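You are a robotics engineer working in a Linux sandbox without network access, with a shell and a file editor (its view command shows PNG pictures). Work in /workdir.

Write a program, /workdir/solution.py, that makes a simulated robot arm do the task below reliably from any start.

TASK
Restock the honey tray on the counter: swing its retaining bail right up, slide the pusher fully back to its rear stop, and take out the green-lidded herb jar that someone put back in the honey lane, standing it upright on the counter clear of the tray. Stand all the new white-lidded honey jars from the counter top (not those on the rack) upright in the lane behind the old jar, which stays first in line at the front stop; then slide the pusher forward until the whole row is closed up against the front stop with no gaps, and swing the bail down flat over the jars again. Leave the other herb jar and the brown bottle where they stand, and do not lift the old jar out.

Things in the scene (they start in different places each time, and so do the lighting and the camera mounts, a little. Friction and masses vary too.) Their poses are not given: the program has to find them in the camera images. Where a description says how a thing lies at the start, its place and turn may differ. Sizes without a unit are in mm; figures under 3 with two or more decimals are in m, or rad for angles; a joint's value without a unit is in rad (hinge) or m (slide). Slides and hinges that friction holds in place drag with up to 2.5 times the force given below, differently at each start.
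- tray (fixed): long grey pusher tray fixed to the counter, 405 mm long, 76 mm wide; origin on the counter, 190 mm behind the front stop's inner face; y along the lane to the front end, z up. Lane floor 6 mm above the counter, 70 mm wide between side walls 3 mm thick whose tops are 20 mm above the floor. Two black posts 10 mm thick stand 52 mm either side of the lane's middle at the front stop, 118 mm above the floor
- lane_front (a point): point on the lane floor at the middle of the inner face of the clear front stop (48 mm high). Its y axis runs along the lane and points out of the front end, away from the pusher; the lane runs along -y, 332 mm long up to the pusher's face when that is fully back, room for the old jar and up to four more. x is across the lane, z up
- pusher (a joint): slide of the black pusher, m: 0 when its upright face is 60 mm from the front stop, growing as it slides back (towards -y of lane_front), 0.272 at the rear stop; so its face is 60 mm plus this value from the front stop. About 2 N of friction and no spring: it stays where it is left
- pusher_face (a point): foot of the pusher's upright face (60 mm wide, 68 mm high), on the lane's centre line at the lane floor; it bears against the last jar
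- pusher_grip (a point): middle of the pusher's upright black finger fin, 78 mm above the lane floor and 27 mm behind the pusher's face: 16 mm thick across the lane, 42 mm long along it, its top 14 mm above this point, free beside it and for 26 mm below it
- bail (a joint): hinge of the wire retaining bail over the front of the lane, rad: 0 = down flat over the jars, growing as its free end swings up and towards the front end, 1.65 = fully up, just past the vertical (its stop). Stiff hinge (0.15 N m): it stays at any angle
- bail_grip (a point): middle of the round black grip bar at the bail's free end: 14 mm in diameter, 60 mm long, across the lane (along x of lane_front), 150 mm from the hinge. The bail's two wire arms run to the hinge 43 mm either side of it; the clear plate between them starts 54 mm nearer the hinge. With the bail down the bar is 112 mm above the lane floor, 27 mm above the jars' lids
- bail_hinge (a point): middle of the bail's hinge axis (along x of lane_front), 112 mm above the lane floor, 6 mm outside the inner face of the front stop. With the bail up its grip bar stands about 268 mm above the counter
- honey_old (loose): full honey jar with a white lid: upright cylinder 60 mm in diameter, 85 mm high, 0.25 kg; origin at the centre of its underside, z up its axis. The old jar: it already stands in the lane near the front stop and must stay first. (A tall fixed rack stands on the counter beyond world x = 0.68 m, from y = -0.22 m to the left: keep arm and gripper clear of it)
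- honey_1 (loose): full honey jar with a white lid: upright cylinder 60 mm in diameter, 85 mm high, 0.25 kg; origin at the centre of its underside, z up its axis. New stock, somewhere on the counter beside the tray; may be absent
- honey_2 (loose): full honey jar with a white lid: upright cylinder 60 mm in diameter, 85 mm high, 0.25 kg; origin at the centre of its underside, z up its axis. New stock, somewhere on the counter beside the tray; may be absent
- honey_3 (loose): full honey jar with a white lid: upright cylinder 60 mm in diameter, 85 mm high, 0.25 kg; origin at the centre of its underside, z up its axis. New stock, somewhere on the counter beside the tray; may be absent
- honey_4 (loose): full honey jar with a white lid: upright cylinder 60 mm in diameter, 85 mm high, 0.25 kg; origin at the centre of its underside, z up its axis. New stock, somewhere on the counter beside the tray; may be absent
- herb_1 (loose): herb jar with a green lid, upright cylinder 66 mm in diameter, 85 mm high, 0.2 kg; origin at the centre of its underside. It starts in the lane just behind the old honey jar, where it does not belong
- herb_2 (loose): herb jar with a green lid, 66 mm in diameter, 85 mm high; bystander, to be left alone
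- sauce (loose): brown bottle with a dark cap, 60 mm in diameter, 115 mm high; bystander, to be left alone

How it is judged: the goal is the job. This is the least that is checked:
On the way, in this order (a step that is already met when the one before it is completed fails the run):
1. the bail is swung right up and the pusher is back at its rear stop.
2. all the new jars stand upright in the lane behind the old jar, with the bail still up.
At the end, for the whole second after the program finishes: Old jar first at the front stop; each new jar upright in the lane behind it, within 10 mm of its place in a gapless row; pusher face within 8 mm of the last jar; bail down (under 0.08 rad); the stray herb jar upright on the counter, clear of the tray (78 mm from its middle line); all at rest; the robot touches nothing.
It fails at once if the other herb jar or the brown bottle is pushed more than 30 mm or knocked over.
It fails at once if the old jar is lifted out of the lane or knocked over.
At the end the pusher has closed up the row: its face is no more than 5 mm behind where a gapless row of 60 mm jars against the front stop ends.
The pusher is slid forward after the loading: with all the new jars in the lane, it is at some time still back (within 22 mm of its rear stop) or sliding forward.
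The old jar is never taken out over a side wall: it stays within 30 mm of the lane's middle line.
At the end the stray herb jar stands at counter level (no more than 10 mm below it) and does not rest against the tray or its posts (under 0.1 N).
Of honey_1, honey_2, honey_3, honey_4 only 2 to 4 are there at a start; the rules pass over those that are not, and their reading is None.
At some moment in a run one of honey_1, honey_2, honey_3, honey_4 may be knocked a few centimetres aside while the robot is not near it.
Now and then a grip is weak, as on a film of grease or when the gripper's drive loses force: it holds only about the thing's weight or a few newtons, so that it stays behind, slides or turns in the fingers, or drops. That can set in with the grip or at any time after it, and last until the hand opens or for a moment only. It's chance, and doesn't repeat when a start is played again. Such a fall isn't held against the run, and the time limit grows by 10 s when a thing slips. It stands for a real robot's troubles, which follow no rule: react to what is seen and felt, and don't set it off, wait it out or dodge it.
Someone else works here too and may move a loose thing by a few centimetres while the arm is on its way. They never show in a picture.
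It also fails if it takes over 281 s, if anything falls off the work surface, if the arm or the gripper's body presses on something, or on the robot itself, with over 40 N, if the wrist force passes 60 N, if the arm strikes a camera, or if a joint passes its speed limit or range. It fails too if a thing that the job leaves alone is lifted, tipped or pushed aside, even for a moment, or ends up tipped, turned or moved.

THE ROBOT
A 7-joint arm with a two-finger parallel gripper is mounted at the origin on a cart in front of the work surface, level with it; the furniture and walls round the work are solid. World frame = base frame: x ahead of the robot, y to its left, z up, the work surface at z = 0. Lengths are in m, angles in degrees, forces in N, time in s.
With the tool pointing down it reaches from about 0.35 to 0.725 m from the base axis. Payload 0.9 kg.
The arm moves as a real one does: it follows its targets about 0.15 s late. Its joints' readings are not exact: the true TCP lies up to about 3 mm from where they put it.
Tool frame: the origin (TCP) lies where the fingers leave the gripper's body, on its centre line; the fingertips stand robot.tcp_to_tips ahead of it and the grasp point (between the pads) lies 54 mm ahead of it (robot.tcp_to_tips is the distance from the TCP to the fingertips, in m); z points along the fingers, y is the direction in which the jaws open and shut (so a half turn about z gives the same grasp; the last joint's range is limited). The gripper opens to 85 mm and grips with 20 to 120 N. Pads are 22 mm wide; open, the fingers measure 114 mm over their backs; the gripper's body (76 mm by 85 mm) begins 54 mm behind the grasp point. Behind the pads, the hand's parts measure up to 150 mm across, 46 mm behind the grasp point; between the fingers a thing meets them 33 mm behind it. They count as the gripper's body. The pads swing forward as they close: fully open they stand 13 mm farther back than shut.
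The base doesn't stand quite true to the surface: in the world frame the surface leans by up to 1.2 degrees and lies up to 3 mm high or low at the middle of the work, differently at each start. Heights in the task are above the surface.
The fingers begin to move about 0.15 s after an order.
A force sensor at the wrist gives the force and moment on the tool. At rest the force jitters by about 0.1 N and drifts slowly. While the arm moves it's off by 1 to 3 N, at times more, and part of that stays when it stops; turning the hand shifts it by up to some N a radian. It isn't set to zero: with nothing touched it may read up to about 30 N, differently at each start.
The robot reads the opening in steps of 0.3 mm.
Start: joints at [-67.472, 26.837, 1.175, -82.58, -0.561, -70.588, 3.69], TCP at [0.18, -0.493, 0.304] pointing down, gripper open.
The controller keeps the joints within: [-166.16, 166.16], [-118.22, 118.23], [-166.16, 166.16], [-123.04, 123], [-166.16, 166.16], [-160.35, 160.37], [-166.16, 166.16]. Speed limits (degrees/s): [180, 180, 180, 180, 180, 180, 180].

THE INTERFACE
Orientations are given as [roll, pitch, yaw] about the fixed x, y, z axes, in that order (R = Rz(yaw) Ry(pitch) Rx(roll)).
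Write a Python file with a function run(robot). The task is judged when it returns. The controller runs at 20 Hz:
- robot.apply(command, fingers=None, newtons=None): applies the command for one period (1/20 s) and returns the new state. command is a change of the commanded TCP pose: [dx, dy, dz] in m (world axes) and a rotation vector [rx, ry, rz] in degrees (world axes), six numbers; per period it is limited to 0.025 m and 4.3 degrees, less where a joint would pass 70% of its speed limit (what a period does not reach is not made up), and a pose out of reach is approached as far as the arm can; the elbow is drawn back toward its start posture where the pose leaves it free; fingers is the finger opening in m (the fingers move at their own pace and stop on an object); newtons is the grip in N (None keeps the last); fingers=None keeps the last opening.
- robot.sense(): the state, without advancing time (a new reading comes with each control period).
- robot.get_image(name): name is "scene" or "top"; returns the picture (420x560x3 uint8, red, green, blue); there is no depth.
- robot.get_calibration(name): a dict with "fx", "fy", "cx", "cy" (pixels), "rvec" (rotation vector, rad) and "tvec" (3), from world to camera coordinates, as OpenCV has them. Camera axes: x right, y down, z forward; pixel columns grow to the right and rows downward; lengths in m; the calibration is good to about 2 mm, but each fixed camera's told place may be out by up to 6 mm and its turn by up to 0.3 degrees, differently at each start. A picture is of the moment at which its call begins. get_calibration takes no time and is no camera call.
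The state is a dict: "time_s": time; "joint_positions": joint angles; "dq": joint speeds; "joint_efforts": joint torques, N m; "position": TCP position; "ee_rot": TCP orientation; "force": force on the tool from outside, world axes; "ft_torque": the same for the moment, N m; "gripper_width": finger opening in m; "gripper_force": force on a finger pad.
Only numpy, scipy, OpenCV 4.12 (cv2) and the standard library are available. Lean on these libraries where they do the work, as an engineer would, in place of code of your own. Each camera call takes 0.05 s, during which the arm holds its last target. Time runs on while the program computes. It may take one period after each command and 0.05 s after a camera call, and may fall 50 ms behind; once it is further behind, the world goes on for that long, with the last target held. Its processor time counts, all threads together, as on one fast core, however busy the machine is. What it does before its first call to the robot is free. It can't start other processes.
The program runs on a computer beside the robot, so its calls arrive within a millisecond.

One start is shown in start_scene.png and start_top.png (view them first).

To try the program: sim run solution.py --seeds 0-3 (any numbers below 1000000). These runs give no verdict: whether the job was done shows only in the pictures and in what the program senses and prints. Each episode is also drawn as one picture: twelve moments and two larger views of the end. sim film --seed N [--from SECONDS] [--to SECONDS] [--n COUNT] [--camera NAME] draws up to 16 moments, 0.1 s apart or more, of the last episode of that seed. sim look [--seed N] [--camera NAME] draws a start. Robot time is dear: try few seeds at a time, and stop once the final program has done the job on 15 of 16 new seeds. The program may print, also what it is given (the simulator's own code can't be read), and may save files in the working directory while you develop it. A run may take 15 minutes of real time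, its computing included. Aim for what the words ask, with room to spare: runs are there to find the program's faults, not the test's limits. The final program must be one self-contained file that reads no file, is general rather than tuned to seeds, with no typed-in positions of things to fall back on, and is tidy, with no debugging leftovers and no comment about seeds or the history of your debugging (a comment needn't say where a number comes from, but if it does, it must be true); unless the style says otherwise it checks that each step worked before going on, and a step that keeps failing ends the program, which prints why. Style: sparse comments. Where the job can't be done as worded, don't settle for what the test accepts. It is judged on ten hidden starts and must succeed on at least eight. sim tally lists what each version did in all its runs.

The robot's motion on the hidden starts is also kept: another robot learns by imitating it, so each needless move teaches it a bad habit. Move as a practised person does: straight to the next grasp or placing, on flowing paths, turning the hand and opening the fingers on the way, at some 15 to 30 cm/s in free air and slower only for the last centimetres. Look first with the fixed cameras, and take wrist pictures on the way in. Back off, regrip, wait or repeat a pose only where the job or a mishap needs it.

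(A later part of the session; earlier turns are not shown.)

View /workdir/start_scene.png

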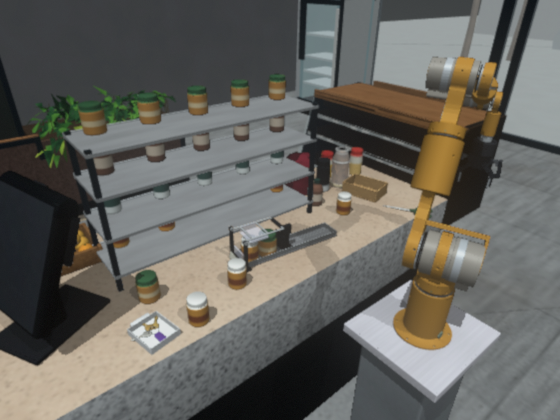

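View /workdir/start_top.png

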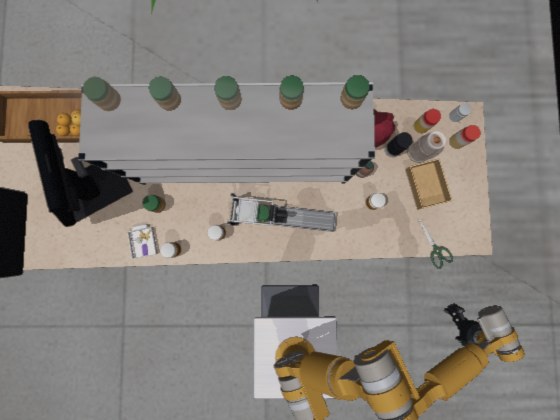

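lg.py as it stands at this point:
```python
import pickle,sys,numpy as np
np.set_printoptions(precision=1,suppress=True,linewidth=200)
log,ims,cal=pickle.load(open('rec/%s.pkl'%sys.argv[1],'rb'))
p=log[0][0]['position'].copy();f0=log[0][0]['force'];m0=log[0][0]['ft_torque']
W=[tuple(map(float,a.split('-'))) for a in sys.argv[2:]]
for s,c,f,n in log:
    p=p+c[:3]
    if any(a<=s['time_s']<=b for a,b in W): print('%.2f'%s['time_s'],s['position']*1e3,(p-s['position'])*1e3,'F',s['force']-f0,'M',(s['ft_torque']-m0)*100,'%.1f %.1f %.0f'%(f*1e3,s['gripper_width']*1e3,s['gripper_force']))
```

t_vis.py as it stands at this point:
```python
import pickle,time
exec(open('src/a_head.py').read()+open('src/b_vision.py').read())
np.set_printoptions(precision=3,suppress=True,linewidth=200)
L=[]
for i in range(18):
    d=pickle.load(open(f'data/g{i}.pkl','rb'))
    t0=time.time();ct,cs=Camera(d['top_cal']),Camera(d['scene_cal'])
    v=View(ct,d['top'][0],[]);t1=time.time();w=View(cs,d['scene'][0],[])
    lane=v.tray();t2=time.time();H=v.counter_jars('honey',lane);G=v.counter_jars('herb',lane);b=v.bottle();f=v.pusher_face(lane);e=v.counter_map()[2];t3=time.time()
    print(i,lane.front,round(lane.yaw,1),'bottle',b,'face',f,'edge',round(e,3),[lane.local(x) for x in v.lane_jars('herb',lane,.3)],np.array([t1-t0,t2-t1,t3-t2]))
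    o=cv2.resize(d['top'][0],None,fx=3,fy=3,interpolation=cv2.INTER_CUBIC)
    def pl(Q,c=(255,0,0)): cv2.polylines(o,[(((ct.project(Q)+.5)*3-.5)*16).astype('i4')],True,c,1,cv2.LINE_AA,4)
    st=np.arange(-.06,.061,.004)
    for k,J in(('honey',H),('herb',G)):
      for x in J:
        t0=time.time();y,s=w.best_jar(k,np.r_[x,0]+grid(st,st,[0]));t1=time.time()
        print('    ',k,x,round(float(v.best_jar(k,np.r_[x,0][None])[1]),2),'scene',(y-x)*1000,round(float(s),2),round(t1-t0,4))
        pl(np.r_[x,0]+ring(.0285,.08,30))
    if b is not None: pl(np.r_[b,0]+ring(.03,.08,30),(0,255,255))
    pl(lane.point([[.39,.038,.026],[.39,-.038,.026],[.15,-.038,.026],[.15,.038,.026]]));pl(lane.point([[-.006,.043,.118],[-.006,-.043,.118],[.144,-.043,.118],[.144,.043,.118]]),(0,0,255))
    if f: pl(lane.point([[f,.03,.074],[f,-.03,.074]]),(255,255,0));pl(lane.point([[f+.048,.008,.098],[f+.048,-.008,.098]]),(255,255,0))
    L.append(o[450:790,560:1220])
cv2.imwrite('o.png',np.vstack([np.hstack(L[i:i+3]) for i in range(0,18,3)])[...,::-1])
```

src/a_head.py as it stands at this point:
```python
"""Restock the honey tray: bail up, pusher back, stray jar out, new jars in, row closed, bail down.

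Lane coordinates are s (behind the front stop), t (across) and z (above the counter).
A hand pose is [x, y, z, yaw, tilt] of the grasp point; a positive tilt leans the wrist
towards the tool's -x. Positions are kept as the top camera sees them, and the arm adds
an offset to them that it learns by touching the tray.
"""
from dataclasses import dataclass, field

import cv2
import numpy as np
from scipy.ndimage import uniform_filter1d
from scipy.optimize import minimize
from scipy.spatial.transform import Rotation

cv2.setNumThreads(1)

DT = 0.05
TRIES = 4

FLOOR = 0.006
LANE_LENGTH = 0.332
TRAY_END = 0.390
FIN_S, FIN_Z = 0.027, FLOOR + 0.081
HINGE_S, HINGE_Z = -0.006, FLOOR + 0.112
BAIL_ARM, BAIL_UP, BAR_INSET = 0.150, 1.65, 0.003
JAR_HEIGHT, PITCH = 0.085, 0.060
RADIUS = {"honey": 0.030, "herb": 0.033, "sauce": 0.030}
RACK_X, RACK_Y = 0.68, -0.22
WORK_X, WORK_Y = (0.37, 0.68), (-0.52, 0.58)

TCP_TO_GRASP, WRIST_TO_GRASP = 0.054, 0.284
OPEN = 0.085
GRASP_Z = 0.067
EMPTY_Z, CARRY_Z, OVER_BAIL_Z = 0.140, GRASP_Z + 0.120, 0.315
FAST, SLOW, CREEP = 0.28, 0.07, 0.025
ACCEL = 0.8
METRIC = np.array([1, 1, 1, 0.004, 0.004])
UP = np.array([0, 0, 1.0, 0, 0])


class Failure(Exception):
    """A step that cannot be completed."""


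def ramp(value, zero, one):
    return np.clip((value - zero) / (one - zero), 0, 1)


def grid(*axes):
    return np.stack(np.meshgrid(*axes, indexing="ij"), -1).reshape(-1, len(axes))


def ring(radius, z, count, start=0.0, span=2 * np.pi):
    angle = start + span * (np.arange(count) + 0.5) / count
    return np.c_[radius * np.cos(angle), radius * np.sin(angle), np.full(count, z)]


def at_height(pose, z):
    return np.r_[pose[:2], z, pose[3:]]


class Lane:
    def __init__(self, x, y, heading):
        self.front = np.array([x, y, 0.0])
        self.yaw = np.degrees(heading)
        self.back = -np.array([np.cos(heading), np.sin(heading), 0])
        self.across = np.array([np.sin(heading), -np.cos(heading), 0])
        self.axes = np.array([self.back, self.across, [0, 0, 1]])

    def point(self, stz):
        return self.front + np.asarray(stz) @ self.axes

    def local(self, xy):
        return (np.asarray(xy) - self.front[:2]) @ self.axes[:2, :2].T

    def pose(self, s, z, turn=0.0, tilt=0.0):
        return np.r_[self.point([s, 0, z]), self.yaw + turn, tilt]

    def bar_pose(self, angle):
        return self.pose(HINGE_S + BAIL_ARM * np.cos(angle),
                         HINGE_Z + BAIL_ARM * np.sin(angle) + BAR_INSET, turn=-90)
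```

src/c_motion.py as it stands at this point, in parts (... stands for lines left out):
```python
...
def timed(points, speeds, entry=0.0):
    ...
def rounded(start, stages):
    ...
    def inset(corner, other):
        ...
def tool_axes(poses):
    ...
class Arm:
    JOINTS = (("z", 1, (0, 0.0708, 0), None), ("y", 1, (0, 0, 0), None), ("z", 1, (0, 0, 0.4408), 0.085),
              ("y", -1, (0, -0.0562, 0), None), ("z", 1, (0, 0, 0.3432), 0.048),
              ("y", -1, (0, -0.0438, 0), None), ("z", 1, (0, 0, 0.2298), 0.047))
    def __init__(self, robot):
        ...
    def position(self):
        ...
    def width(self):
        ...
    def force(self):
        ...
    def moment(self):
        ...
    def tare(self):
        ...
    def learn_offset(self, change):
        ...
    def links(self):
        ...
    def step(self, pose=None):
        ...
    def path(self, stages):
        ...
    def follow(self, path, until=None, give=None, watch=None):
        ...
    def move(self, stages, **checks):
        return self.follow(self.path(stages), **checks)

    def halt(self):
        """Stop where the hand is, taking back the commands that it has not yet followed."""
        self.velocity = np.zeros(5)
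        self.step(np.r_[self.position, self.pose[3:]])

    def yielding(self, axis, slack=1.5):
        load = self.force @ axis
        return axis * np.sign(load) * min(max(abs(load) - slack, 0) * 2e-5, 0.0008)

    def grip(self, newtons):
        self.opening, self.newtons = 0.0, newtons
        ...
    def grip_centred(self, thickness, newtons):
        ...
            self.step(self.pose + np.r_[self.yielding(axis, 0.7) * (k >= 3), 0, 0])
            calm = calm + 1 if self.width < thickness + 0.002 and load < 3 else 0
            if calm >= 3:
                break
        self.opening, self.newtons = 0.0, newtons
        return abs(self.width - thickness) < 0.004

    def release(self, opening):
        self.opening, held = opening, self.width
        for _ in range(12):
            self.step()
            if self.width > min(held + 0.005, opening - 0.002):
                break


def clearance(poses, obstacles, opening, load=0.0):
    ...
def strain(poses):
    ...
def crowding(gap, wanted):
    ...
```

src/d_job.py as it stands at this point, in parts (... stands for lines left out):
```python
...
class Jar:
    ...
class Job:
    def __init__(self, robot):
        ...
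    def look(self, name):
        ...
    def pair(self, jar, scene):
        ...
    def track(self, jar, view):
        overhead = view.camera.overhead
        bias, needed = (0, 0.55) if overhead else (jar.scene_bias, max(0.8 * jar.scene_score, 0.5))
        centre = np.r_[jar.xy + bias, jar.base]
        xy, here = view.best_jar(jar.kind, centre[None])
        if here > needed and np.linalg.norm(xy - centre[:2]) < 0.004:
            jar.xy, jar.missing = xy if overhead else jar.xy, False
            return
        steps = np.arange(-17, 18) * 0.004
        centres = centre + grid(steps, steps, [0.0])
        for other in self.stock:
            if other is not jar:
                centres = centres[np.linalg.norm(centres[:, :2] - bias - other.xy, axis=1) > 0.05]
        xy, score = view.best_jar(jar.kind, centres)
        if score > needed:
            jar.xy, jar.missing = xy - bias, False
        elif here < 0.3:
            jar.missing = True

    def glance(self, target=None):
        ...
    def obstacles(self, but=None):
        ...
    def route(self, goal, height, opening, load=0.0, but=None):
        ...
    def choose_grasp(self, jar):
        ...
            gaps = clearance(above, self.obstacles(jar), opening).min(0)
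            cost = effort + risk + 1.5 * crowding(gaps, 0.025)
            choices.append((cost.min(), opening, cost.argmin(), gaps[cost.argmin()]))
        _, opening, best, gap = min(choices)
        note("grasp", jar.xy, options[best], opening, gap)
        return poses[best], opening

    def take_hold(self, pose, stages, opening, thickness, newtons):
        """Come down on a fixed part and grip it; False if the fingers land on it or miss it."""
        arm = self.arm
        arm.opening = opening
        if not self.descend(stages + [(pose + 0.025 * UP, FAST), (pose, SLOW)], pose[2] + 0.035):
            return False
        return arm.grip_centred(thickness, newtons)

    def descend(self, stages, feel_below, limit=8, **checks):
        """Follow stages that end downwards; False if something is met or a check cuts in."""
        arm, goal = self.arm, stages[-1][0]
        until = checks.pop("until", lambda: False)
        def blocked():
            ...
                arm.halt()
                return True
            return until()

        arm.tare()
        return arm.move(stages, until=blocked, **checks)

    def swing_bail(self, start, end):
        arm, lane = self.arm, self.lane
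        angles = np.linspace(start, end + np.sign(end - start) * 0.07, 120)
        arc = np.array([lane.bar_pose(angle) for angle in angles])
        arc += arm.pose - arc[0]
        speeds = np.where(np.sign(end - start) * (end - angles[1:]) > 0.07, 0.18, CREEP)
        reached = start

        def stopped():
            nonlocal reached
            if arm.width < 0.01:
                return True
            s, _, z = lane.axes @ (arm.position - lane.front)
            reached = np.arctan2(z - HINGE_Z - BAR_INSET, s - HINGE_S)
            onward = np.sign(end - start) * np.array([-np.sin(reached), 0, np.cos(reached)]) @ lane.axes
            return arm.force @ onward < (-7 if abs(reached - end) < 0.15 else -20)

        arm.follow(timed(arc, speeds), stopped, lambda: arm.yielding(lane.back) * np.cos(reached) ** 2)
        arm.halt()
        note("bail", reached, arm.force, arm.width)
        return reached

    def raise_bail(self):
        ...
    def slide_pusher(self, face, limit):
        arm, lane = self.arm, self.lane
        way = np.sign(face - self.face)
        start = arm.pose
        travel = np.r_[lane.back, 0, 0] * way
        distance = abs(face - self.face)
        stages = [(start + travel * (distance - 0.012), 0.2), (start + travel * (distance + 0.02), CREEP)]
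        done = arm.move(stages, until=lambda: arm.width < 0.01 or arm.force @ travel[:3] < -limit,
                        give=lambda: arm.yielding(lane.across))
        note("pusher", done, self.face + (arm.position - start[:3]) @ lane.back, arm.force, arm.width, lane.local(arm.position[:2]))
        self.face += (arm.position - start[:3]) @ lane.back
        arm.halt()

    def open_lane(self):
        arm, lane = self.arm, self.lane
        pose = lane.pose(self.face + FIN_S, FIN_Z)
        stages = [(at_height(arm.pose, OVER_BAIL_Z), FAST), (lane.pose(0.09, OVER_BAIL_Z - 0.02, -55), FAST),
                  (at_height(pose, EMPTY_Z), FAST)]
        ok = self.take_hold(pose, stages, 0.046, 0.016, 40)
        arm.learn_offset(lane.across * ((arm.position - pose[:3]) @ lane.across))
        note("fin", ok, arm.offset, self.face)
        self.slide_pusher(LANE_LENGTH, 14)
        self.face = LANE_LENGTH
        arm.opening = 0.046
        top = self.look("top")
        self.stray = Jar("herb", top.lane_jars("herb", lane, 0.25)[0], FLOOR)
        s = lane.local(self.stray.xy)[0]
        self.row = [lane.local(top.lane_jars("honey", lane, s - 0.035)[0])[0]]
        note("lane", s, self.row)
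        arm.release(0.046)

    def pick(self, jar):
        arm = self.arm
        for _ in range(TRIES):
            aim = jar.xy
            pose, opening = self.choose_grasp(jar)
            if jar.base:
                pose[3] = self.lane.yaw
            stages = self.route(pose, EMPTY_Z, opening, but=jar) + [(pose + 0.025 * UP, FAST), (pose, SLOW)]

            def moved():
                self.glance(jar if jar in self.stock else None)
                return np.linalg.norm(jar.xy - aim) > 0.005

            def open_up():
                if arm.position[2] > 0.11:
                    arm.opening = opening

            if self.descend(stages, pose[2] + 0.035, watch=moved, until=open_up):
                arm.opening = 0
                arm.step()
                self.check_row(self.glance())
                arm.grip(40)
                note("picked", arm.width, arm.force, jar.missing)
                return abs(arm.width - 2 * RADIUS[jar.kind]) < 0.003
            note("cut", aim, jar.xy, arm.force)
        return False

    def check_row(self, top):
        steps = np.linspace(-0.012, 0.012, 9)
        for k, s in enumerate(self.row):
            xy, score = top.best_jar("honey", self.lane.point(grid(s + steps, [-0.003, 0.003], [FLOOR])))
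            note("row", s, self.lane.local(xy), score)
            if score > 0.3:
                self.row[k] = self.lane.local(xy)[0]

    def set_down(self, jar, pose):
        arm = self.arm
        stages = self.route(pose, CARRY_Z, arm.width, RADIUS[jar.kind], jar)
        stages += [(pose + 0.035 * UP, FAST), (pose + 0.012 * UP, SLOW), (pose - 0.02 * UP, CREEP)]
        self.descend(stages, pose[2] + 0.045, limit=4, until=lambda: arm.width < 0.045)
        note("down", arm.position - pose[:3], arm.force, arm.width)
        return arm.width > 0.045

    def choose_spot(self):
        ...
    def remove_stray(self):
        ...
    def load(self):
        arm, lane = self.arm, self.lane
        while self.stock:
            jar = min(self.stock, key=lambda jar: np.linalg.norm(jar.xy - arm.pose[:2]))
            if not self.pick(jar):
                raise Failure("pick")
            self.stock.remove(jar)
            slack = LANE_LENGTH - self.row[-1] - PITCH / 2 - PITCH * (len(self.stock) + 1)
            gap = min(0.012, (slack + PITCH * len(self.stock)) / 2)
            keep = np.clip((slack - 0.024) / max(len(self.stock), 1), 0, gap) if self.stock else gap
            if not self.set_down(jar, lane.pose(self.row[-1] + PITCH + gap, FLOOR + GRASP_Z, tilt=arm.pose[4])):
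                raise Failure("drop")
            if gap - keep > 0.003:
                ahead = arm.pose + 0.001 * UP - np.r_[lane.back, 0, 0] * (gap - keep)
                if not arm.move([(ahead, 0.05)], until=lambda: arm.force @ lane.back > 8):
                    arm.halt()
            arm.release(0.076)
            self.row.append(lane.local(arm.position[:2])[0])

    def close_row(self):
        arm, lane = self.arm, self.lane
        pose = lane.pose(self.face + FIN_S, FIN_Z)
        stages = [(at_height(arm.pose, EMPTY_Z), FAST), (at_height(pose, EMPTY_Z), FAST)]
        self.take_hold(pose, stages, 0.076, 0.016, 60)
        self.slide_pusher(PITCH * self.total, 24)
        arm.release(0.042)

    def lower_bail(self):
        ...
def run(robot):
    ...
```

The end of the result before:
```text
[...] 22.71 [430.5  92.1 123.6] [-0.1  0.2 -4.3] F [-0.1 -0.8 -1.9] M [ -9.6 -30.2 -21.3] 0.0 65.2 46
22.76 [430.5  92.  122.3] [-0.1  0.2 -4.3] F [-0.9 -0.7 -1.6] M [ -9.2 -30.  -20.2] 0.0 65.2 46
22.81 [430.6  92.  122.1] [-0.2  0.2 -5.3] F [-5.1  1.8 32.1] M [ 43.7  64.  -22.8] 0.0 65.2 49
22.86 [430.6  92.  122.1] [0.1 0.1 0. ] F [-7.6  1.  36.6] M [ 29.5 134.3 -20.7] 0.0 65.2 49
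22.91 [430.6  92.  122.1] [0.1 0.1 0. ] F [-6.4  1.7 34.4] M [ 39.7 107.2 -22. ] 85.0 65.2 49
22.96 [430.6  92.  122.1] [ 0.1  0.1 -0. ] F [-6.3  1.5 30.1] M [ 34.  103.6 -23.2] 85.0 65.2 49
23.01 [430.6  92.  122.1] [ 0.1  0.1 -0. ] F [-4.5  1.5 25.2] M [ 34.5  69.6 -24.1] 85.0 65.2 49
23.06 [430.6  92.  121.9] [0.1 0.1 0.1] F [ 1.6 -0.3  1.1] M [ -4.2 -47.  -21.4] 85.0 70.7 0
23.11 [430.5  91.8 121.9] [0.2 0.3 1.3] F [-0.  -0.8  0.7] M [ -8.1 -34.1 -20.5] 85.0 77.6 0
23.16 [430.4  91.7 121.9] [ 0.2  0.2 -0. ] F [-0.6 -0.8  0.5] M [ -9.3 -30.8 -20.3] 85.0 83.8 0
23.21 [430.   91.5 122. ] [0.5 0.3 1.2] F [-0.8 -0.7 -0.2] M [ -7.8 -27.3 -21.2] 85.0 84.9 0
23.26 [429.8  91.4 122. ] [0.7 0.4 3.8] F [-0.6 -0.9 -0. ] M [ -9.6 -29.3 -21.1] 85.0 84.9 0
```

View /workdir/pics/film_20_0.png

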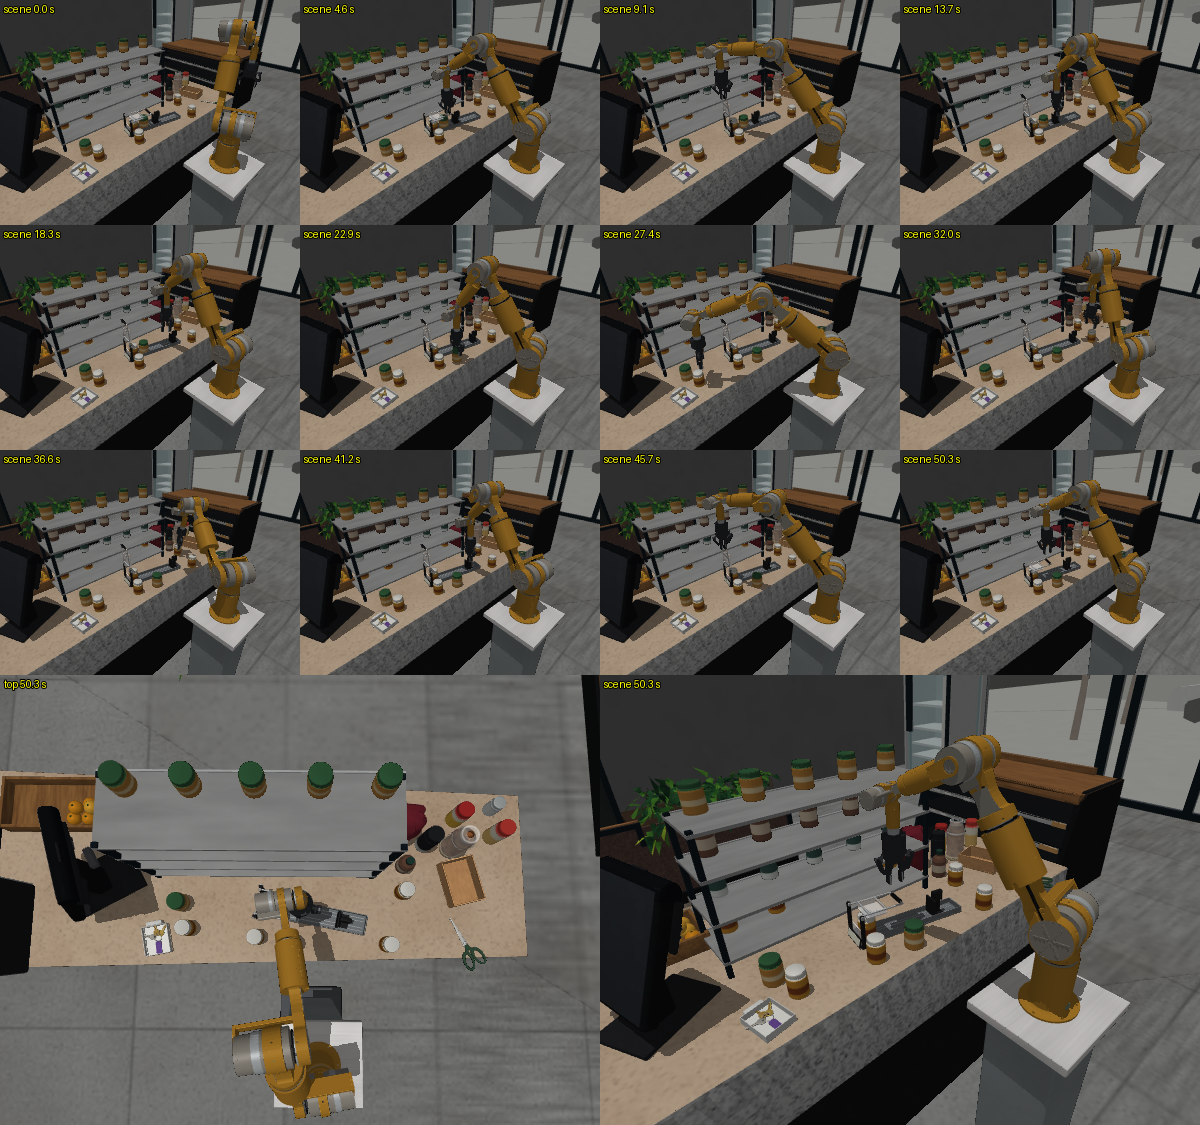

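```bash
cd /workdir; python3 lg.py 94678 3.2-4.6 11.5-12.6 | cut -c1-150; cat src/[a-e]_*.py > ex2.py; cat >> ex2.py <<'E'
def _run(robot):
    job=Job(robot);arm=job.arm
    jar=min(job.stock,key=lambda j:j.xy[0]+j.xy[1])
    pose=np.r_[jar.xy,GRASP_Z,0,0]
    arm.move([(pose+.08*UP,FAST),(pose,SLOW)])
    def wait(n):
        F=[]
        for _ in range(n): arm.step();F.append(arm.force[2])
        return F
    def bump(goal,v,label):
        wait(5);arm.tare();F=[]
        def u(): F.append(arm.force[2]);return arm.force[2]>5
        arm.move([(goal,v)],until=u);z=arm.position[2]
        arm.velocity*=0;arm.step(np.r_[arm.position,arm.pose[3:]]+.002*UP);F.append(arm.force[2])
        note(label,v,z,np.round(F[-3:]+wait(5),1),arm.position[2])
    for N,vs in((20,(.015,.03,.05,.08)),(35,(.03,.05))):
        for v in vs:
            arm.grip(N);arm.move([(arm.pose+.02*UP,.1)])
            bump(pose-.02*UP,v,'jar%d'%N);arm.release(OPEN);arm.move([(pose,SLOW)])
    wait(5);arm.move([(pose+.04*UP,FAST)]);side=pose+[0,.04,0,0,0]
    for v in(.03,.05,.08):
        arm.move([(side+.045*UP,.1)]);bump(side,v,'finger')
E
time sim run ex2.py --seeds 0
```

```text
3.21 [544.2  60.8 228.5] [  6.8   8.5 -18.6] F [-0.2 -0.1  0.2] M [ -9.3  -8.7 -10. ] 42.0 42.1 0
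3.26 [546.7  65.9 223.4] [  4.3   3.4 -19.5] F [0.1 1.  0.6] M [ -6.8  -7.6 -10.3] 42.0 42.1 0
3.31 [548.6  69.1 217.4] [  2.3   0.2 -17.5] F [-0.3  0.3 -1. ] M [-8.1 -5.  -9.9] 42.0 42.1 0
3.36 [550.4  70.  211.8] [  0.5  -0.7 -15.5] F [-0.5 -0.3 -0.4] M [-12.4  -7.8 -10.3] 42.0 42.1 0
3.41 [551.4  69.6 206.7] [ -0.4  -0.3 -13.9] F [-1.  -0.2 -0.1] M [-14.1  -5.8  -9.6] 42.0 42.1 0
3.46 [551.5  68.9 202.1] [ -0.6   0.4 -12.7] F [-0.7  0.2  0.2] M [-13.2  -5.6  -9.3] 42.0 42.1 0
3.51 [551.6  68.4 198. ] [ -0.6   0.9 -12.1] F [-0.4  0.2 -0.6] M [-14.3  -4.7 -10.3] 42.0 42.1 0
3.56 [551.6  68.1 194.2] [ -0.7   1.2 -11.8] F [-0.4 -0.8 -0.3] M [-14.   -5.   -8.8] 42.0 42.1 0
3.61 [551.6  68.2 190.5] [ -0.6   1.1 -11.6] F [-0.8  0.  -1. ] M [-15.3  -5.1  -9.2] 42.0 42.1 0
3.66 [551.5  68.5 186.9] [ -0.5   0.9 -10.6] F [-0.8 -0.4 -0.5] M [-13.7  -6.6  -9.6] 42.0 42.1 0
3.71 [551.4  68.6 183.3] [-0.4  0.7 -8.3] F [-0.6 -0.4 -0.4] M [-13.3  -5.9 -10.3] 42.0 42.1 0
3.76 [551.2  68.7 180.1] [-0.2  0.6 -5.1] F [-0.5 -0.1 -0.3] M [-13.   -5.6 -10.1] 39.0 42.1 0
3.81 [551.   68.7 177.8] [-0.1  0.6 -2.8] F [-0.6 -0.3 -0.8] M [-14.3  -5.7  -9.5] 36.0 42.1 0
3.86 [550.9  68.8 176.5] [ 0.   0.5 -1.5] F [-0.5 -0.3 -0.1] M [-14.3  -5.3  -9.9] 33.0 42.1 0
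3.91 [550.8  68.8 175.9] [ 0.2  0.5 -0.9] F [-0.3  0.  -0.3] M [-13.9  -5.4 -11.1] 30.0 39.0 0
3.96 [550.5  68.9 175.6] [ 0.4  0.4 -0.6] F [-0.5 -0.1  0. ] M [-13.1  -6.1 -10.1] 27.0 36.2 0
4.01 [550.2  68.9 175.3] [ 0.8  0.4 -0.3] F [-0.5  0.3 -0. ] M [-12.4  -6.1  -9.1] 24.0 33.1 0
4.06 [549.9  68.8 175.1] [ 1.1  0.5 -0.1] F [-0.6  0.1  0.3] M [-13.1  -5.8  -9. ] 21.0 30.0 0
4.11 [549.5  68.8 174.8] [1.4 0.5 0.2] F [-0.7  0.1 -0.1] M [-13.5  -5.3 -10.5] 18.0 27.3 0
4.16 [549.6  68.8 174.8] [1.4 0.5 0.2] F [-0.7 -0.5 -0. ] M [-13.6  -5.5 -10. ] 15.0 24.1 0
4.21 [549.8  68.9 175. ] [1.1 0.4 0. ] F [-0.5 -0.1 -0.1] M [-13.6  -6.5 -10.7] 12.0 21.0 0
4.26 [549.9  68.2 175. ] [ 1.   1.1 -0. ] F [-2.1 -2.4  0.5] M [-47.   33.2 -10.2] 9.0 18.3 1
4.31 [549.8  66.8 175. ] [ 1.2  2.4 -0. ] F [-3.9 -3.1  1.1] M [-66.8  55.8 -11. ] 6.0 15.2 2
4.36 [549.6  66.2 175.1] [ 1.3  3.  -0.1] F [-5.  -3.8  2.5] M [-79.3  71.2  -1.7] 3.0 13.5 23
4.41 [549.6  66.3 175.1] [ 1.3  2.9 -0.1] F [-4.8 -5.   2.4] M [-108.4   71.1   -2.5] 0.0 13.5 23
4.46 [549.6  66.3 175.1] [ 1.3  2.8 -0.1] F [-5.1 -5.2  2.6] M [-107.2   70.5   -2.3] 0.0 13.5 23
4.51 [549.6  66.2 175.1] [ 1.3  2.7 -0.1] F [-4.8 -5.2  2.2] M [-104.3   67.1   -2.1] 0.0 13.5 23
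4.56 [549.6  66.2 175.1] [ 1.2  2.6 -0.1] F [-4.4 -4.7  2.1] M [-101.9   63.9   -3.1] 0.0 13.5 23
11.51 [538.9  -1.7 171.6] [ -2.7  -1.1 -16.3] F [-0.4 -1.1 -1. ] M [-10.9 -29.9 -20. ] 46.0 45.9 0
11.56 [538.4  -2.7 166.7] [ -2.2  -0.2 -14.9] F [-0.9 -1.3  0.1] M [-10.1 -27.5 -19.9] 46.0 45.9 0
11.61 [538.1  -3.2 162.2] [ -1.9   0.3 -13.8] F [-1.  -1.3  0. ] M [-10.7 -27.1 -21.3] 46.0 45.9 0
11.66 [537.8  -3.4 158. ] [ -1.6   0.5 -13.1] F [-0.4 -1.4  0.5] M [-10.  -28.2 -20.6] 46.0 45.9 0
11.71 [537.6  -3.5 154. ] [ -1.4   0.6 -11.8] F [-0.5 -1.3  0.3] M [-11.3 -30.6 -19.8] 46.0 45.9 0
11.76 [537.3  -3.4 150.2] [-1.1  0.5 -9.2] F [-0.5 -1.3  0.2] M [-10.1 -29.6 -20.8] 46.0 45.9 0
11.81 [537.   -3.2 146.8] [-0.8  0.4 -5.8] F [-0.6 -1.1 -0.3] M [ -8.9 -28.5 -21. ] 43.0 45.9 0
11.86 [536.6  -3.2 144.3] [-0.4  0.3 -3.3] F [-0.8 -1.  -0.1] M [-10.5 -27.9 -21.3] 40.0 45.9 0
11.91 [536.4  -3.1 142.9] [-0.2  0.3 -1.9] F [-0.3 -1.1  0. ] M [ -9.  -29.6 -21.1] 37.0 45.9 0
11.96 [536.3  -3.1 142.2] [-0.1  0.2 -1.2] F [ 0.1 -1.  -0.2] M [-10.5 -30.9 -20.2] 34.0 43.1 0
12.01 [536.   -3.1 141.9] [ 0.2  0.2 -0.9] F [-0.2 -1.3 -0.5] M [ -9.9 -30.2 -19.2] 31.0 40.0 0
12.06 [535.7  -3.1 141.6] [ 0.5  0.2 -0.6] F [-0.1 -0.8 -0.1] M [ -9.6 -31.8 -21.9] 28.0 37.3 0
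12.11 [535.4  -3.1 141.4] [ 0.8  0.2 -0.4] F [-0.2 -1.1 -0. ] M [ -9.9 -29.7 -20.6] 25.0 34.2 0
12.16 [535.   -3.1 141.2] [ 1.2  0.3 -0.2] F [-0.4 -0.7 -0.2] M [-10.3 -30.9 -21.1] 22.0 31.0 0
12.21 [534.8  -3.1 141. ] [1.4 0.3 0. ] F [-0.8 -1.   0. ] M [ -9.9 -29.1 -20.3] 19.0 28.3 0
12.26 [534.9  -3.1 141. ] [ 1.3  0.3 -0. ] F [-0.3 -0.7 -0.2] M [-10.5 -29.9 -20.5] 16.0 25.2 0
12.31 [535.2  -3.1 141.1] [ 1.   0.3 -0.1] F [-0.6 -0.9  0. ] M [ -9.6 -29.9 -22. ] 13.0 22.1 0
12.36 [534.2  -2.9 141.1] [ 2.   0.1 -0.1] F [-6.6 -0.   5.1] M [ 10.   74.6 -17.2] 10.0 19.3 3
12.41 [533.   -2.7 141.1] [ 3.1 -0.2 -0.1] F [-12.1   1.1   9.6] M [ 29.3 156.9 -13.8] 10.0 16.2 5
12.46 [532.8  -2.6 141.2] [ 3.  -0.2 -0.2] F [-10.2   1.3   8.7] M [ 25.1 107.4  -4.7] 10.0 15.9 20
12.51 [532.8  -2.6 141.2] [ 2.9 -0.1 -0.2] F [-9.   0.9  7.4] M [ 18.9 100.6  -6.5] 10.0 15.9 20
12.56 [532.8  -2.6 141.2] [ 2.7 -0.1 -0.2] F [-8.8  0.6  7.1] M [18.6 96.2 -6.4] 10.0 15.9 19
seed 0: stopped at 24.17 s: the force at the wrist passed 60 N (24.17 s, 0.21 s of it while the program computed)
  peaks (forces smoothed over 0.04 s; joint_speed as a share of its limit): {'wrist_N': 60.2, 'joint_speed': 0.11}
  printed:
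    6.41 jar20 0.015 0.0675 [ 0.2 17.1 18.2 15.4  9.5  3.   0.2  0. ] 0.0676
    8.91 jar20 0.03 0.0693 [ 0.1 32.  30.5 27.8 17.4  8.8  5.3  4.6] 0.0695
    11.16 jar20 0.05 0.0693 [-0.  50.7 49.6 37.6 17.5  7.7  5.5  4.8] 0.0695
    13.36 jar20 0.08 0.0683 [ 0.  44.2 44.8 34.9  6.3  3.7  1.5 -0.2] 0.0672
    15.86 jar35 0.03 0.0691 [-0.2 30.6 30.  28.  17.2 10.6  7.   6.2] 0.0692
    18.16 jar35 0.05 0.0696 [-0.5 47.8 50.5 41.7 19.3  9.9  7.1  6.1] 0.0699
    21.36 finger 0.03 0.0898 [-0.1 22.5 26.7 25.  18.  12.9  9.9  8.4] 0.09
    22.96 finger 0.05 0.0895 [-0.  40.3 45.8 34.  20.  15.2 13.   6.8] 0.0899
seed 0 drawn, picture: /workdir/pics/film_21_0.png
1 run

real	1m12.619s
user	0m0.082s
sys	0m0.009s
```

```bash
cd /workdir; cat > ed.py <<'E'
def sub(p,*pairs):
    s=open(p).read()
    for a,b in zip(pairs[::2],pairs[1::2]):
        assert s.count(a)==1,(s.count(a),a)
        s=s.replace(a,b)
    open(p,'w').write(s)
def between(p,a,b,new):
    s=open(p).read();i=s.index(a);j=s.index(b,i);open(p,'w').write(s[:i]+new+s[j:])
E
python3 - <<'E'
from ed import *
sub('src/a_head.py','FAST, SLOW, CREEP = 0.28, 0.07, 0.025','FAST, SLOW, CREEP = 0.28, 0.042, 0.027')
between('src/c_motion.py','    def yielding','    def release','''    def yielding(self, *axes):
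        """A small step along the force felt in the given directions."""
        loads = np.array(axes) @ self.force
        return np.clip((loads - np.clip(loads, -2.5, 2.5)) * 5e-5, -0.0008, 0.0008) @ np.array(axes)

    def grip(self):
        self.opening = 0.0
        for k in range(25):
            before = self.width
            self.step()
            if k >= 3 and before - self.width < 0.001:
                break

    def grip_centred(self, thickness):
        """Close on a fixed part, letting it draw the hand to its middle."""
        axis = tool_axes(self.pose)[1]
        for _ in range(40):
            pose = self.pose
            if abs(self.force @ axis) > 3:
                pose = pose + np.r_[axis, 0, 0] * ((self.position - pose[:3]) @ axis)
            if abs(self.force @ axis) < 12:
                self.opening = max(self.opening - 0.004, 0)
            before = self.width
            self.step(pose)
            if self.width < thickness + 0.002 and before - self.width < 0.001:
                break
        self.opening = 0.0
        self.pose = self.pose + np.r_[axis, 0, 0] * ((self.position - self.pose[:3]) @ axis)
        return abs(self.width - thickness) < 0.004

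    def descend(self, stages, limit=6, until=None, watch=None):
        """Run through stages that end downwards; False if something is met or a check cuts in."""
        floor = stages[-1][0][2] + 0.07

        def blocked():
            load = np.linalg.norm(self.force)
            if self.velocity[2] < 0 and self.position[2] > floor and load < 5:
                self.tare()
            sinking = self.velocity[2] <= 0
            self.touched = sinking and (self.force[2] > limit or load > 18)
            if self.touched:
                self.halt()
            return self.touched or (until is not None and until())

        return self.move(stages, until=blocked, watch=watch)

''')
sub('src/c_motion.py','OPEN, 40\n','OPEN, 20\n        self.touched = False\n')
p='src/d_job.py'
between(p,'    def take_hold','    def swing_bail','''    def take_hold(self, pose, stages, opening, thickness, newtons):
        """Come down on a fixed part and grip it; False if the fingers land on it or miss it."""
        arm = self.arm
        arm.opening, arm.newtons = opening, newtons
        return arm.descend(stages + [(pose + 0.03 * UP, FAST), (pose, SLOW)]) and arm.grip_centred(thickness)

''')
sub(p,'''lambda: arm.yielding(lane.back) * np.cos(reached) ** 2)''','''lambda: arm.yielding(lane.across, np.array([np.cos(reached), 0, np.sin(reached)]) @ lane.axes))''',
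'(-7 if','(-8 if',
'arm.yielding(lane.across))','arm.yielding(lane.across, UP[:3]))',
'0.046, 0.016, 40','0.046, 0.016, 20','0.076, 0.016, 60','0.076, 0.016, 30',
'(distance - 0.012), 0.2)','(distance - 0.012), 0.17)',
'[(pose + 0.025 * UP, FAST), (pose, SLOW)]','[(pose + 0.042 * UP, FAST), (pose, SLOW)]',
'self.descend(stages, pose[2] + 0.035, watch','arm.descend(stages, watch',
'arm.grip(40)','arm.grip()',
'[(pose + 0.035 * UP, FAST), (pose + 0.012 * UP, SLOW)','[(pose + 0.035 * UP, FAST), (pose + 0.012 * UP, SLOW)',
'self.descend(stages, pose[2] + 0.045, limit=4,','arm.descend(stages, limit=6,',
'arm.pose + 0.001 * UP','arm.pose + 0.0035 * UP',
'< 0.004:\n            jar.xy','< (0.004 if overhead else 0.01):\n            jar.xy',
'''        if score > needed:
            jar.xy, jar.missing = xy - bias, False''','''        if score > needed:
            note("moved", view.camera.overhead, jar.xy, xy - bias - jar.xy, here, score, np.linalg.norm(self.arm.position[:2] - jar.xy))
            if overhead or np.linalg.norm(xy - centre[:2]) > 0.01:
                jar.xy, jar.missing = xy - bias, False''',
'            note("row", s, self.lane.local(xy), score)\n','            note("row", s, self.lane.local(xy), score)\n')
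E
cat src/[a-e]_*.py > dev.py; time sim run dev.py --seeds 0-3
```

```text
seed 0: ran (60.98 s, 0.38 s of it while the program computed)
  peaks (forces smoothed over 0.04 s; joint_speed as a share of its limit): {'wrist_N': 33.74, 'joint_speed': 0.4}; upsets: ['honey_1 knocked at 53.6 s']
  printed:
    4.88 bar True [-0.0007 -0.0035  0.    ]
    7.18 bail 1.6386 [ -2.1051 -11.7147   7.4208] 0.0131
    10.98 fin True [-0.0045 -0.0027  0.    ] 0.187
    13.23 pusher False 0.3353 [-0.2754 15.4069  5.3384] 0.0159 [0.3623 0.0006]
    13.28 lane 0.1075 [0.0306]
    13.53 grasp [0.5579 0.1052] [0 0] 0.085 0.0397
    13.53 route 0 0.0492 0.2548
    14.93 moved True [0.4577 0.224 ] [-0.0006  0.003 ] nan 0.8435 0.1713
    16.13 row 0.0306 [ 0.0186 -0.003 ] nan
    16.43 picked 0.0655 [0.2769 0.0149 7.6537] False
    16.43 spot [ 0.435   0.08    0.067  78.4382  0.    ] 0.0856 -0.1157 0.07
    16.43 route 0 0.0563 0.1254
    19.23 down [ 0.0002 -0.0002  0.0005] [-5.1186  2.5035 38.7144] 0.0655
    19.43 grasp [0.457 0.227] [-40   0] 0.085 0.028
    19.43 route 0 0.0354 0.2185
    21.93 row 0.0306 [0.0304 0.0029] 0.6159
    22.28 picked 0.0597 [-2.3026  0.4278 17.7474] False
    22.28 route 7 0.0268 0.3478
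    25.93 down [ 0.0006 -0.0004 -0.0009] [-3.0562  0.1192 20.5048] 0.0597
    26.43 grasp [0.492  0.4872] [-20   0] 0.085 0.0268
    26.43 route 4 0.0371 0.4865
    29.83 row 0.0304 [0.0304 0.003 ] 0.6112
    29.83 row 0.0936 [0.0948 0.0006] 0.7926
    30.18 picked 0.0597 [-0.1673 -0.4257 10.0315] False
    30.18 route 7 0.0369 0.4896
    34.48 down [ 0.0005 -0.0003 -0.0043] [-4.2097  1.1775 24.2302] 0.0597
    34.98 grasp [ 0.4362 -0.2517] [0 0] 0.085 0.0789
    34.98 route 0 0.0559 0.3285
    36.38 moved False [ 0.4362 -0.2522] [0.0013 0.0021] nan 0.9034 0.0995
    36.88 moved False [ 0.4362 -0.2522] [-0.0013  0.0047] nan 0.8233 0.0041
    37.88 row 0.0304 [0.0302 0.0031] 0.6151
    37.88 row 0.0948 [0.0948 0.0006] 0.7971
    37.88 row 0.1578 [0.1603 0.0009] 0.7709
    38.23 picked 0.0593 [-0.8794  0.1451 13.2981] False
    38.23 route 0 0.0886 0.2538
    41.23 down [ 0.0003 -0.001   0.007 ] [-2.7837 -1.3169 19.2572] 0.0593
    41.78 grasp [ 0.628 -0.312] [-30  10] 0.085 0.0234
    41.78 route 0 0.009 1.0804
    43.18 moved False [ 0.628  -0.3121] [-0.0066  0.0006] nan 0.7196 0.0977
    44.73 row 0.0302 [0.0303 0.0029] 0.6105
    44.73 row 0.0948 [0.0949 0.0005] 0.7967
    44.73 row 0.1603 [0.1595 0.0011] 0.7429
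    44.73 row 0.2215 [ 0.222  -0.0002] 0.7725
    45.08 picked 0.0593 [-0.7091 -0.2024 10.9203] False
    45.08 route 0 0.0186 0.5037
    48.33 down [ 0.0003 -0.0003  0.0032] [-4.4836 -0.0392 27.9409] 0.0593
    52.33 pusher False 0.2995 [  3.8868 -25.7528 -14.429 ] 0.0155 [0.3265 0.0002]
    58.73 bail -0.0258 [-5.8967  6.4757 24.2615] 0.0135
    Done: the tray is restocked.
    rec/94678.pkl
seed 1: ran (39.94 s, 0.34 s of it while the program computed)
  peaks (forces smoothed over 0.04 s; joint_speed as a share of its limit): {'wrist_N': 29.35, 'joint_speed': 0.38}
  printed:
    4.84 bar True [ 0.0017 -0.0096  0.    ]
    7.24 bail 1.6431 [ 4.169  -9.0472  6.0568] 0.0131
    11.04 fin True [ 0.0032 -0.0094  0.    ] 0.1876
    13.19 pusher False 0.3311 [-1.5026 16.7861  5.9866] 0.0159 [0.3581 0.0007]
    13.24 lane 0.1054 [0.0362]
    13.49 grasp [0.4481 0.1187] [0 0] 0.085 0.0356
    13.49 route 0 0.0734 0.2527
    16.09 row 0.0362 [ 0.0242 -0.003 ] nan
    16.39 picked 0.0655 [ 0.7555  1.1627 12.8473] False
    16.39 spot [ 0.585  0.095  0.067 39.899  0.   ] 0.0388 0.1299 0.0808
    16.39 route 0 0.0498 0.2773
    19.74 down [ 0.0015 -0.0002 -0.0013] [-3.1262  0.4303 16.2701] 0.0655
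    19.94 grasp [0.5638 0.2443] [40  0] 0.085 0.0308
    19.94 route 0 0.0273 0.4398
    23.14 row 0.0362 [ 0.0242 -0.003 ] nan
    23.49 picked 0.0593 [0.5224 0.1763 1.7867] False
    23.49 route 37 0.0288 0.326
    26.99 down [ 0.0004 -0.0001  0.0023] [-3.3433  2.5959 32.4546] 0.0593
    27.54 grasp [0.5374 0.3303] [0 0] 0.085 0.0478
    27.54 route 37 0.0206 0.4302
    30.29 row 0.0362 [ 0.0363 -0.0012] 0.6503
    30.29 row 0.0985 [ 0.098  -0.0007] 0.5946
    30.64 picked 0.0597 [ 0.7443 -0.0935 14.5746] False
    30.64 route 37 0.0351 0.3265
    34.14 down [ 0.0005 -0.0006  0.0025] [-3.7066  1.6503 32.3172] 0.0593
    34.69 grasp [ 0.5196 -0.2723] [0 0] 0.085 0.0283
    34.69 route 0 0.0856 0.3442
    37.64 row 0.0363 [ 0.0363 -0.0011] 0.6496
    37.64 row 0.098 [ 0.0984 -0.0009] 0.679
    37.64 row 0.1594 [ 0.1596 -0.0003] 0.5008
    37.99 picked 0.0597 [ 1.1142  1.2064 13.4612] False
    37.99 route 0 0.081 0.2712
    38.54 down [ 0.0478 -0.2665  0.0552] [1.4758 0.9109 0.1046] 0.0407
    Stopped: drop.
    rec/40893.pkl
seed 2: ran (23.84 s, 0.19 s of it while the program computed)
  peaks (forces smoothed over 0.04 s; joint_speed as a share of its limit): {'wrist_N': 34.35, 'joint_speed': 0.36}; upsets: ['honey_1 was moved 19 mm at 20.1 s']
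  printed:
    4.59 bar True [-0.0007 -0.0042  0.    ]
    6.84 bail 1.6334 [ 0.7506 -9.7478  7.0662] 0.0131
    10.64 fin True [-0.0058 -0.0034  0.    ] 0.2025
    12.54 pusher False 0.3314 [-1.0546 14.5182  4.7173] 0.0155 [ 0.3584 -0.0003]
    12.59 lane 0.1106 [0.0321]
    12.84 grasp [0.5317 0.0862] [0 0] 0.085 0.0407
    12.84 route 0 0.0745 0.2478
    13.24 moved True [ 0.5985 -0.232 ] [ 0.0017 -0.0016] nan 0.8946 0.1294
    14.49 moved True [0.5114 0.3013] [-0.0008  0.0008] nan 0.948 0.2168
    15.44 row 0.0321 [ 0.0201 -0.003 ] nan
    15.74 picked 0.0655 [ 0.6621  1.085  11.9021] False
    15.74 spot [ 0.42    0.155   0.067  80.4529  0.    ] 0.0302 -0.1233 0.055
    15.74 route 0 0.0448 0.1312
    18.64 down [ 0.0005 -0.0001 -0.0007] [-6.2973  1.5816 40.3778] 0.0655
    18.84 grasp [0.5114 0.3013] [0 0] 0.085 0.0327
    18.84 route 1 0.0275 0.2606
    21.54 row 0.0321 [0.0324 0.0004] 0.6958
    21.89 picked 0.0593 [-1.5151  0.216   8.5421] False
    21.89 route 7 0.0272 0.3711
    22.44 down [-0.0234  0.207   0.0552] [-1.4635 -0.7787 -0.0979] 0.0431
    Stopped: drop.
    rec/60734.pkl
seed 3: ran (61.22 s, 0.32 s of it while the program computed)
  peaks (forces smoothed over 0.04 s; joint_speed as a share of its limit): {'wrist_N': 36.08, 'joint_speed': 0.41}; upsets: ['honey_1 was moved 25 mm at 3.7 s', 'honey_4 knocked at 34.5 s']
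  printed:
    4.47 bar True [-0.0001  0.0028  0.    ]
    6.77 bail 1.642 [  4.5371 -11.3532   6.6852] 0.0131
    10.57 fin True [-0.0024  0.0027  0.    ] 0.1969
    12.52 pusher False 0.3291 [-2.9748 14.8306  5.1127] 0.0159 [ 0.3561 -0.0014]
    12.57 lane 0.1076 [0.0346]
    12.82 grasp [0.4345 0.0312] [0 0] 0.085 0.0376
    12.82 route 0 0.0754 0.2485
    12.97 moved True [0.477  0.2678] [-0.0129  0.0215] 0.0812 0.8768 0.4865
    15.42 row 0.0346 [ 0.0226 -0.003 ] nan
    15.72 picked 0.0655 [-0.1195  1.0967 13.9846] False
    15.72 spot [ 0.57    0.035   0.067  92.3125  0.    ] 0.0335 0.1347 0.085
    15.72 route 0 0.0497 0.1355
    18.47 down [ 0.0005 -0.0003  0.0036] [-5.4094  0.4333 21.208 ] 0.0652
    18.67 grasp [0.4641 0.2892] [-20   0] 0.085 0.0305
    18.67 route 38 0.0303 0.4185
    19.82 moved True [0.4642 0.2892] [-0.0007  0.003 ] nan 0.8137 0.2011
    21.82 row 0.0346 [ 0.0347 -0.004 ] 0.4516
    22.17 picked 0.0593 [-1.3085  0.9625 14.1162] False
    22.17 route 40 0.0337 0.4236
    26.02 down [ 0.0002 -0.0001 -0.0013] [-9.6494  3.0218 40.0052] 0.0593
    26.52 grasp [0.5311 0.3467] [0 0] 0.085 0.0724
    26.52 route 37 0.0203 0.5534
    28.67 moved False [0.5311 0.3468] [-0.0024  0.0042] nan 0.8476 0.0026
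    29.67 row 0.0347 [ 0.0342 -0.0047] 0.446
    29.67 row 0.0964 [ 0.0969 -0.006 ] 0.3328
    30.02 picked 0.0593 [-0.1406  0.4125 11.4528] False
    30.02 route 37 0.0348 0.4398
    34.07 down [ 0.0001 -0.0002 -0.0032] [-7.7367  5.4425 37.8728] 0.0593
    34.62 grasp [ 0.6424 -0.2655] [-50  18] 0.085 0.0237
    34.62 route 0 0.0252 0.424
    34.77 moved True [ 0.6424 -0.2655] [-0.0216  0.0681] 0.0 0.894 0.321
    34.77 cut [ 0.6424 -0.2655] [ 0.6208 -0.1974] [-0.2408  0.6149  2.4915]
    34.77 grasp [ 0.6208 -0.1974] [-60  10] 0.085 0.026
    34.77 route 0 0.0266 0.3727
    37.67 row 0.0342 [ 0.0222 -0.003 ] nan
    37.67 row 0.0969 [ 0.0849 -0.003 ] nan
    37.67 row 0.1586 [ 0.1466 -0.003 ] nan
    38.02 picked 0.0593 [-3.9894  1.6307 13.3199] False
    38.02 route 0 0.026 0.3452
    41.57 down [ 0.      0.0002 -0.0028] [-6.1893  2.8266 37.0915] 0.0593
    42.12 grasp [ 0.5085 -0.4146] [0 0] 0.085 0.1345
    42.12 route 0 0.1082 0.3445
    45.07 row 0.0342 [ 0.0343 -0.0048] 0.45
    45.07 row 0.0969 [ 0.097 -0.006] 0.3769
    45.07 row 0.1586 [ 0.1578 -0.007 ] 0.3724
    45.07 row 0.2187 [ 0.2206 -0.0035] 0.4646
    45.42 picked 0.0593 [-0.0873  1.3934 10.3849] False
    45.42 route 0 0.1103 0.2704
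    48.72 down [ 0.0001 -0.0003  0.0009] [-5.8926  4.5924 32.6604] 0.0593
    52.77 pusher False 0.299 [  4.4891 -25.9794  -9.78  ] 0.0155 [ 0.326  -0.0012]
    58.97 bail 0.0461 [-5.5711  5.933  31.43  ] 0.0131
    Done: the tray is restocked.
    rec/53908.pkl
seed 0 drawn, picture: /workdir/pics/film_25_0.png
seed 1 drawn, picture: /workdir/pics/film_25_1.png
seed 2 drawn, picture: /workdir/pics/film_25_2.png
seed 3 drawn, picture: /workdir/pics/film_25_3.png
4 run

real	4m4.260s
user	0m0.080s
sys	0m0.087s
```

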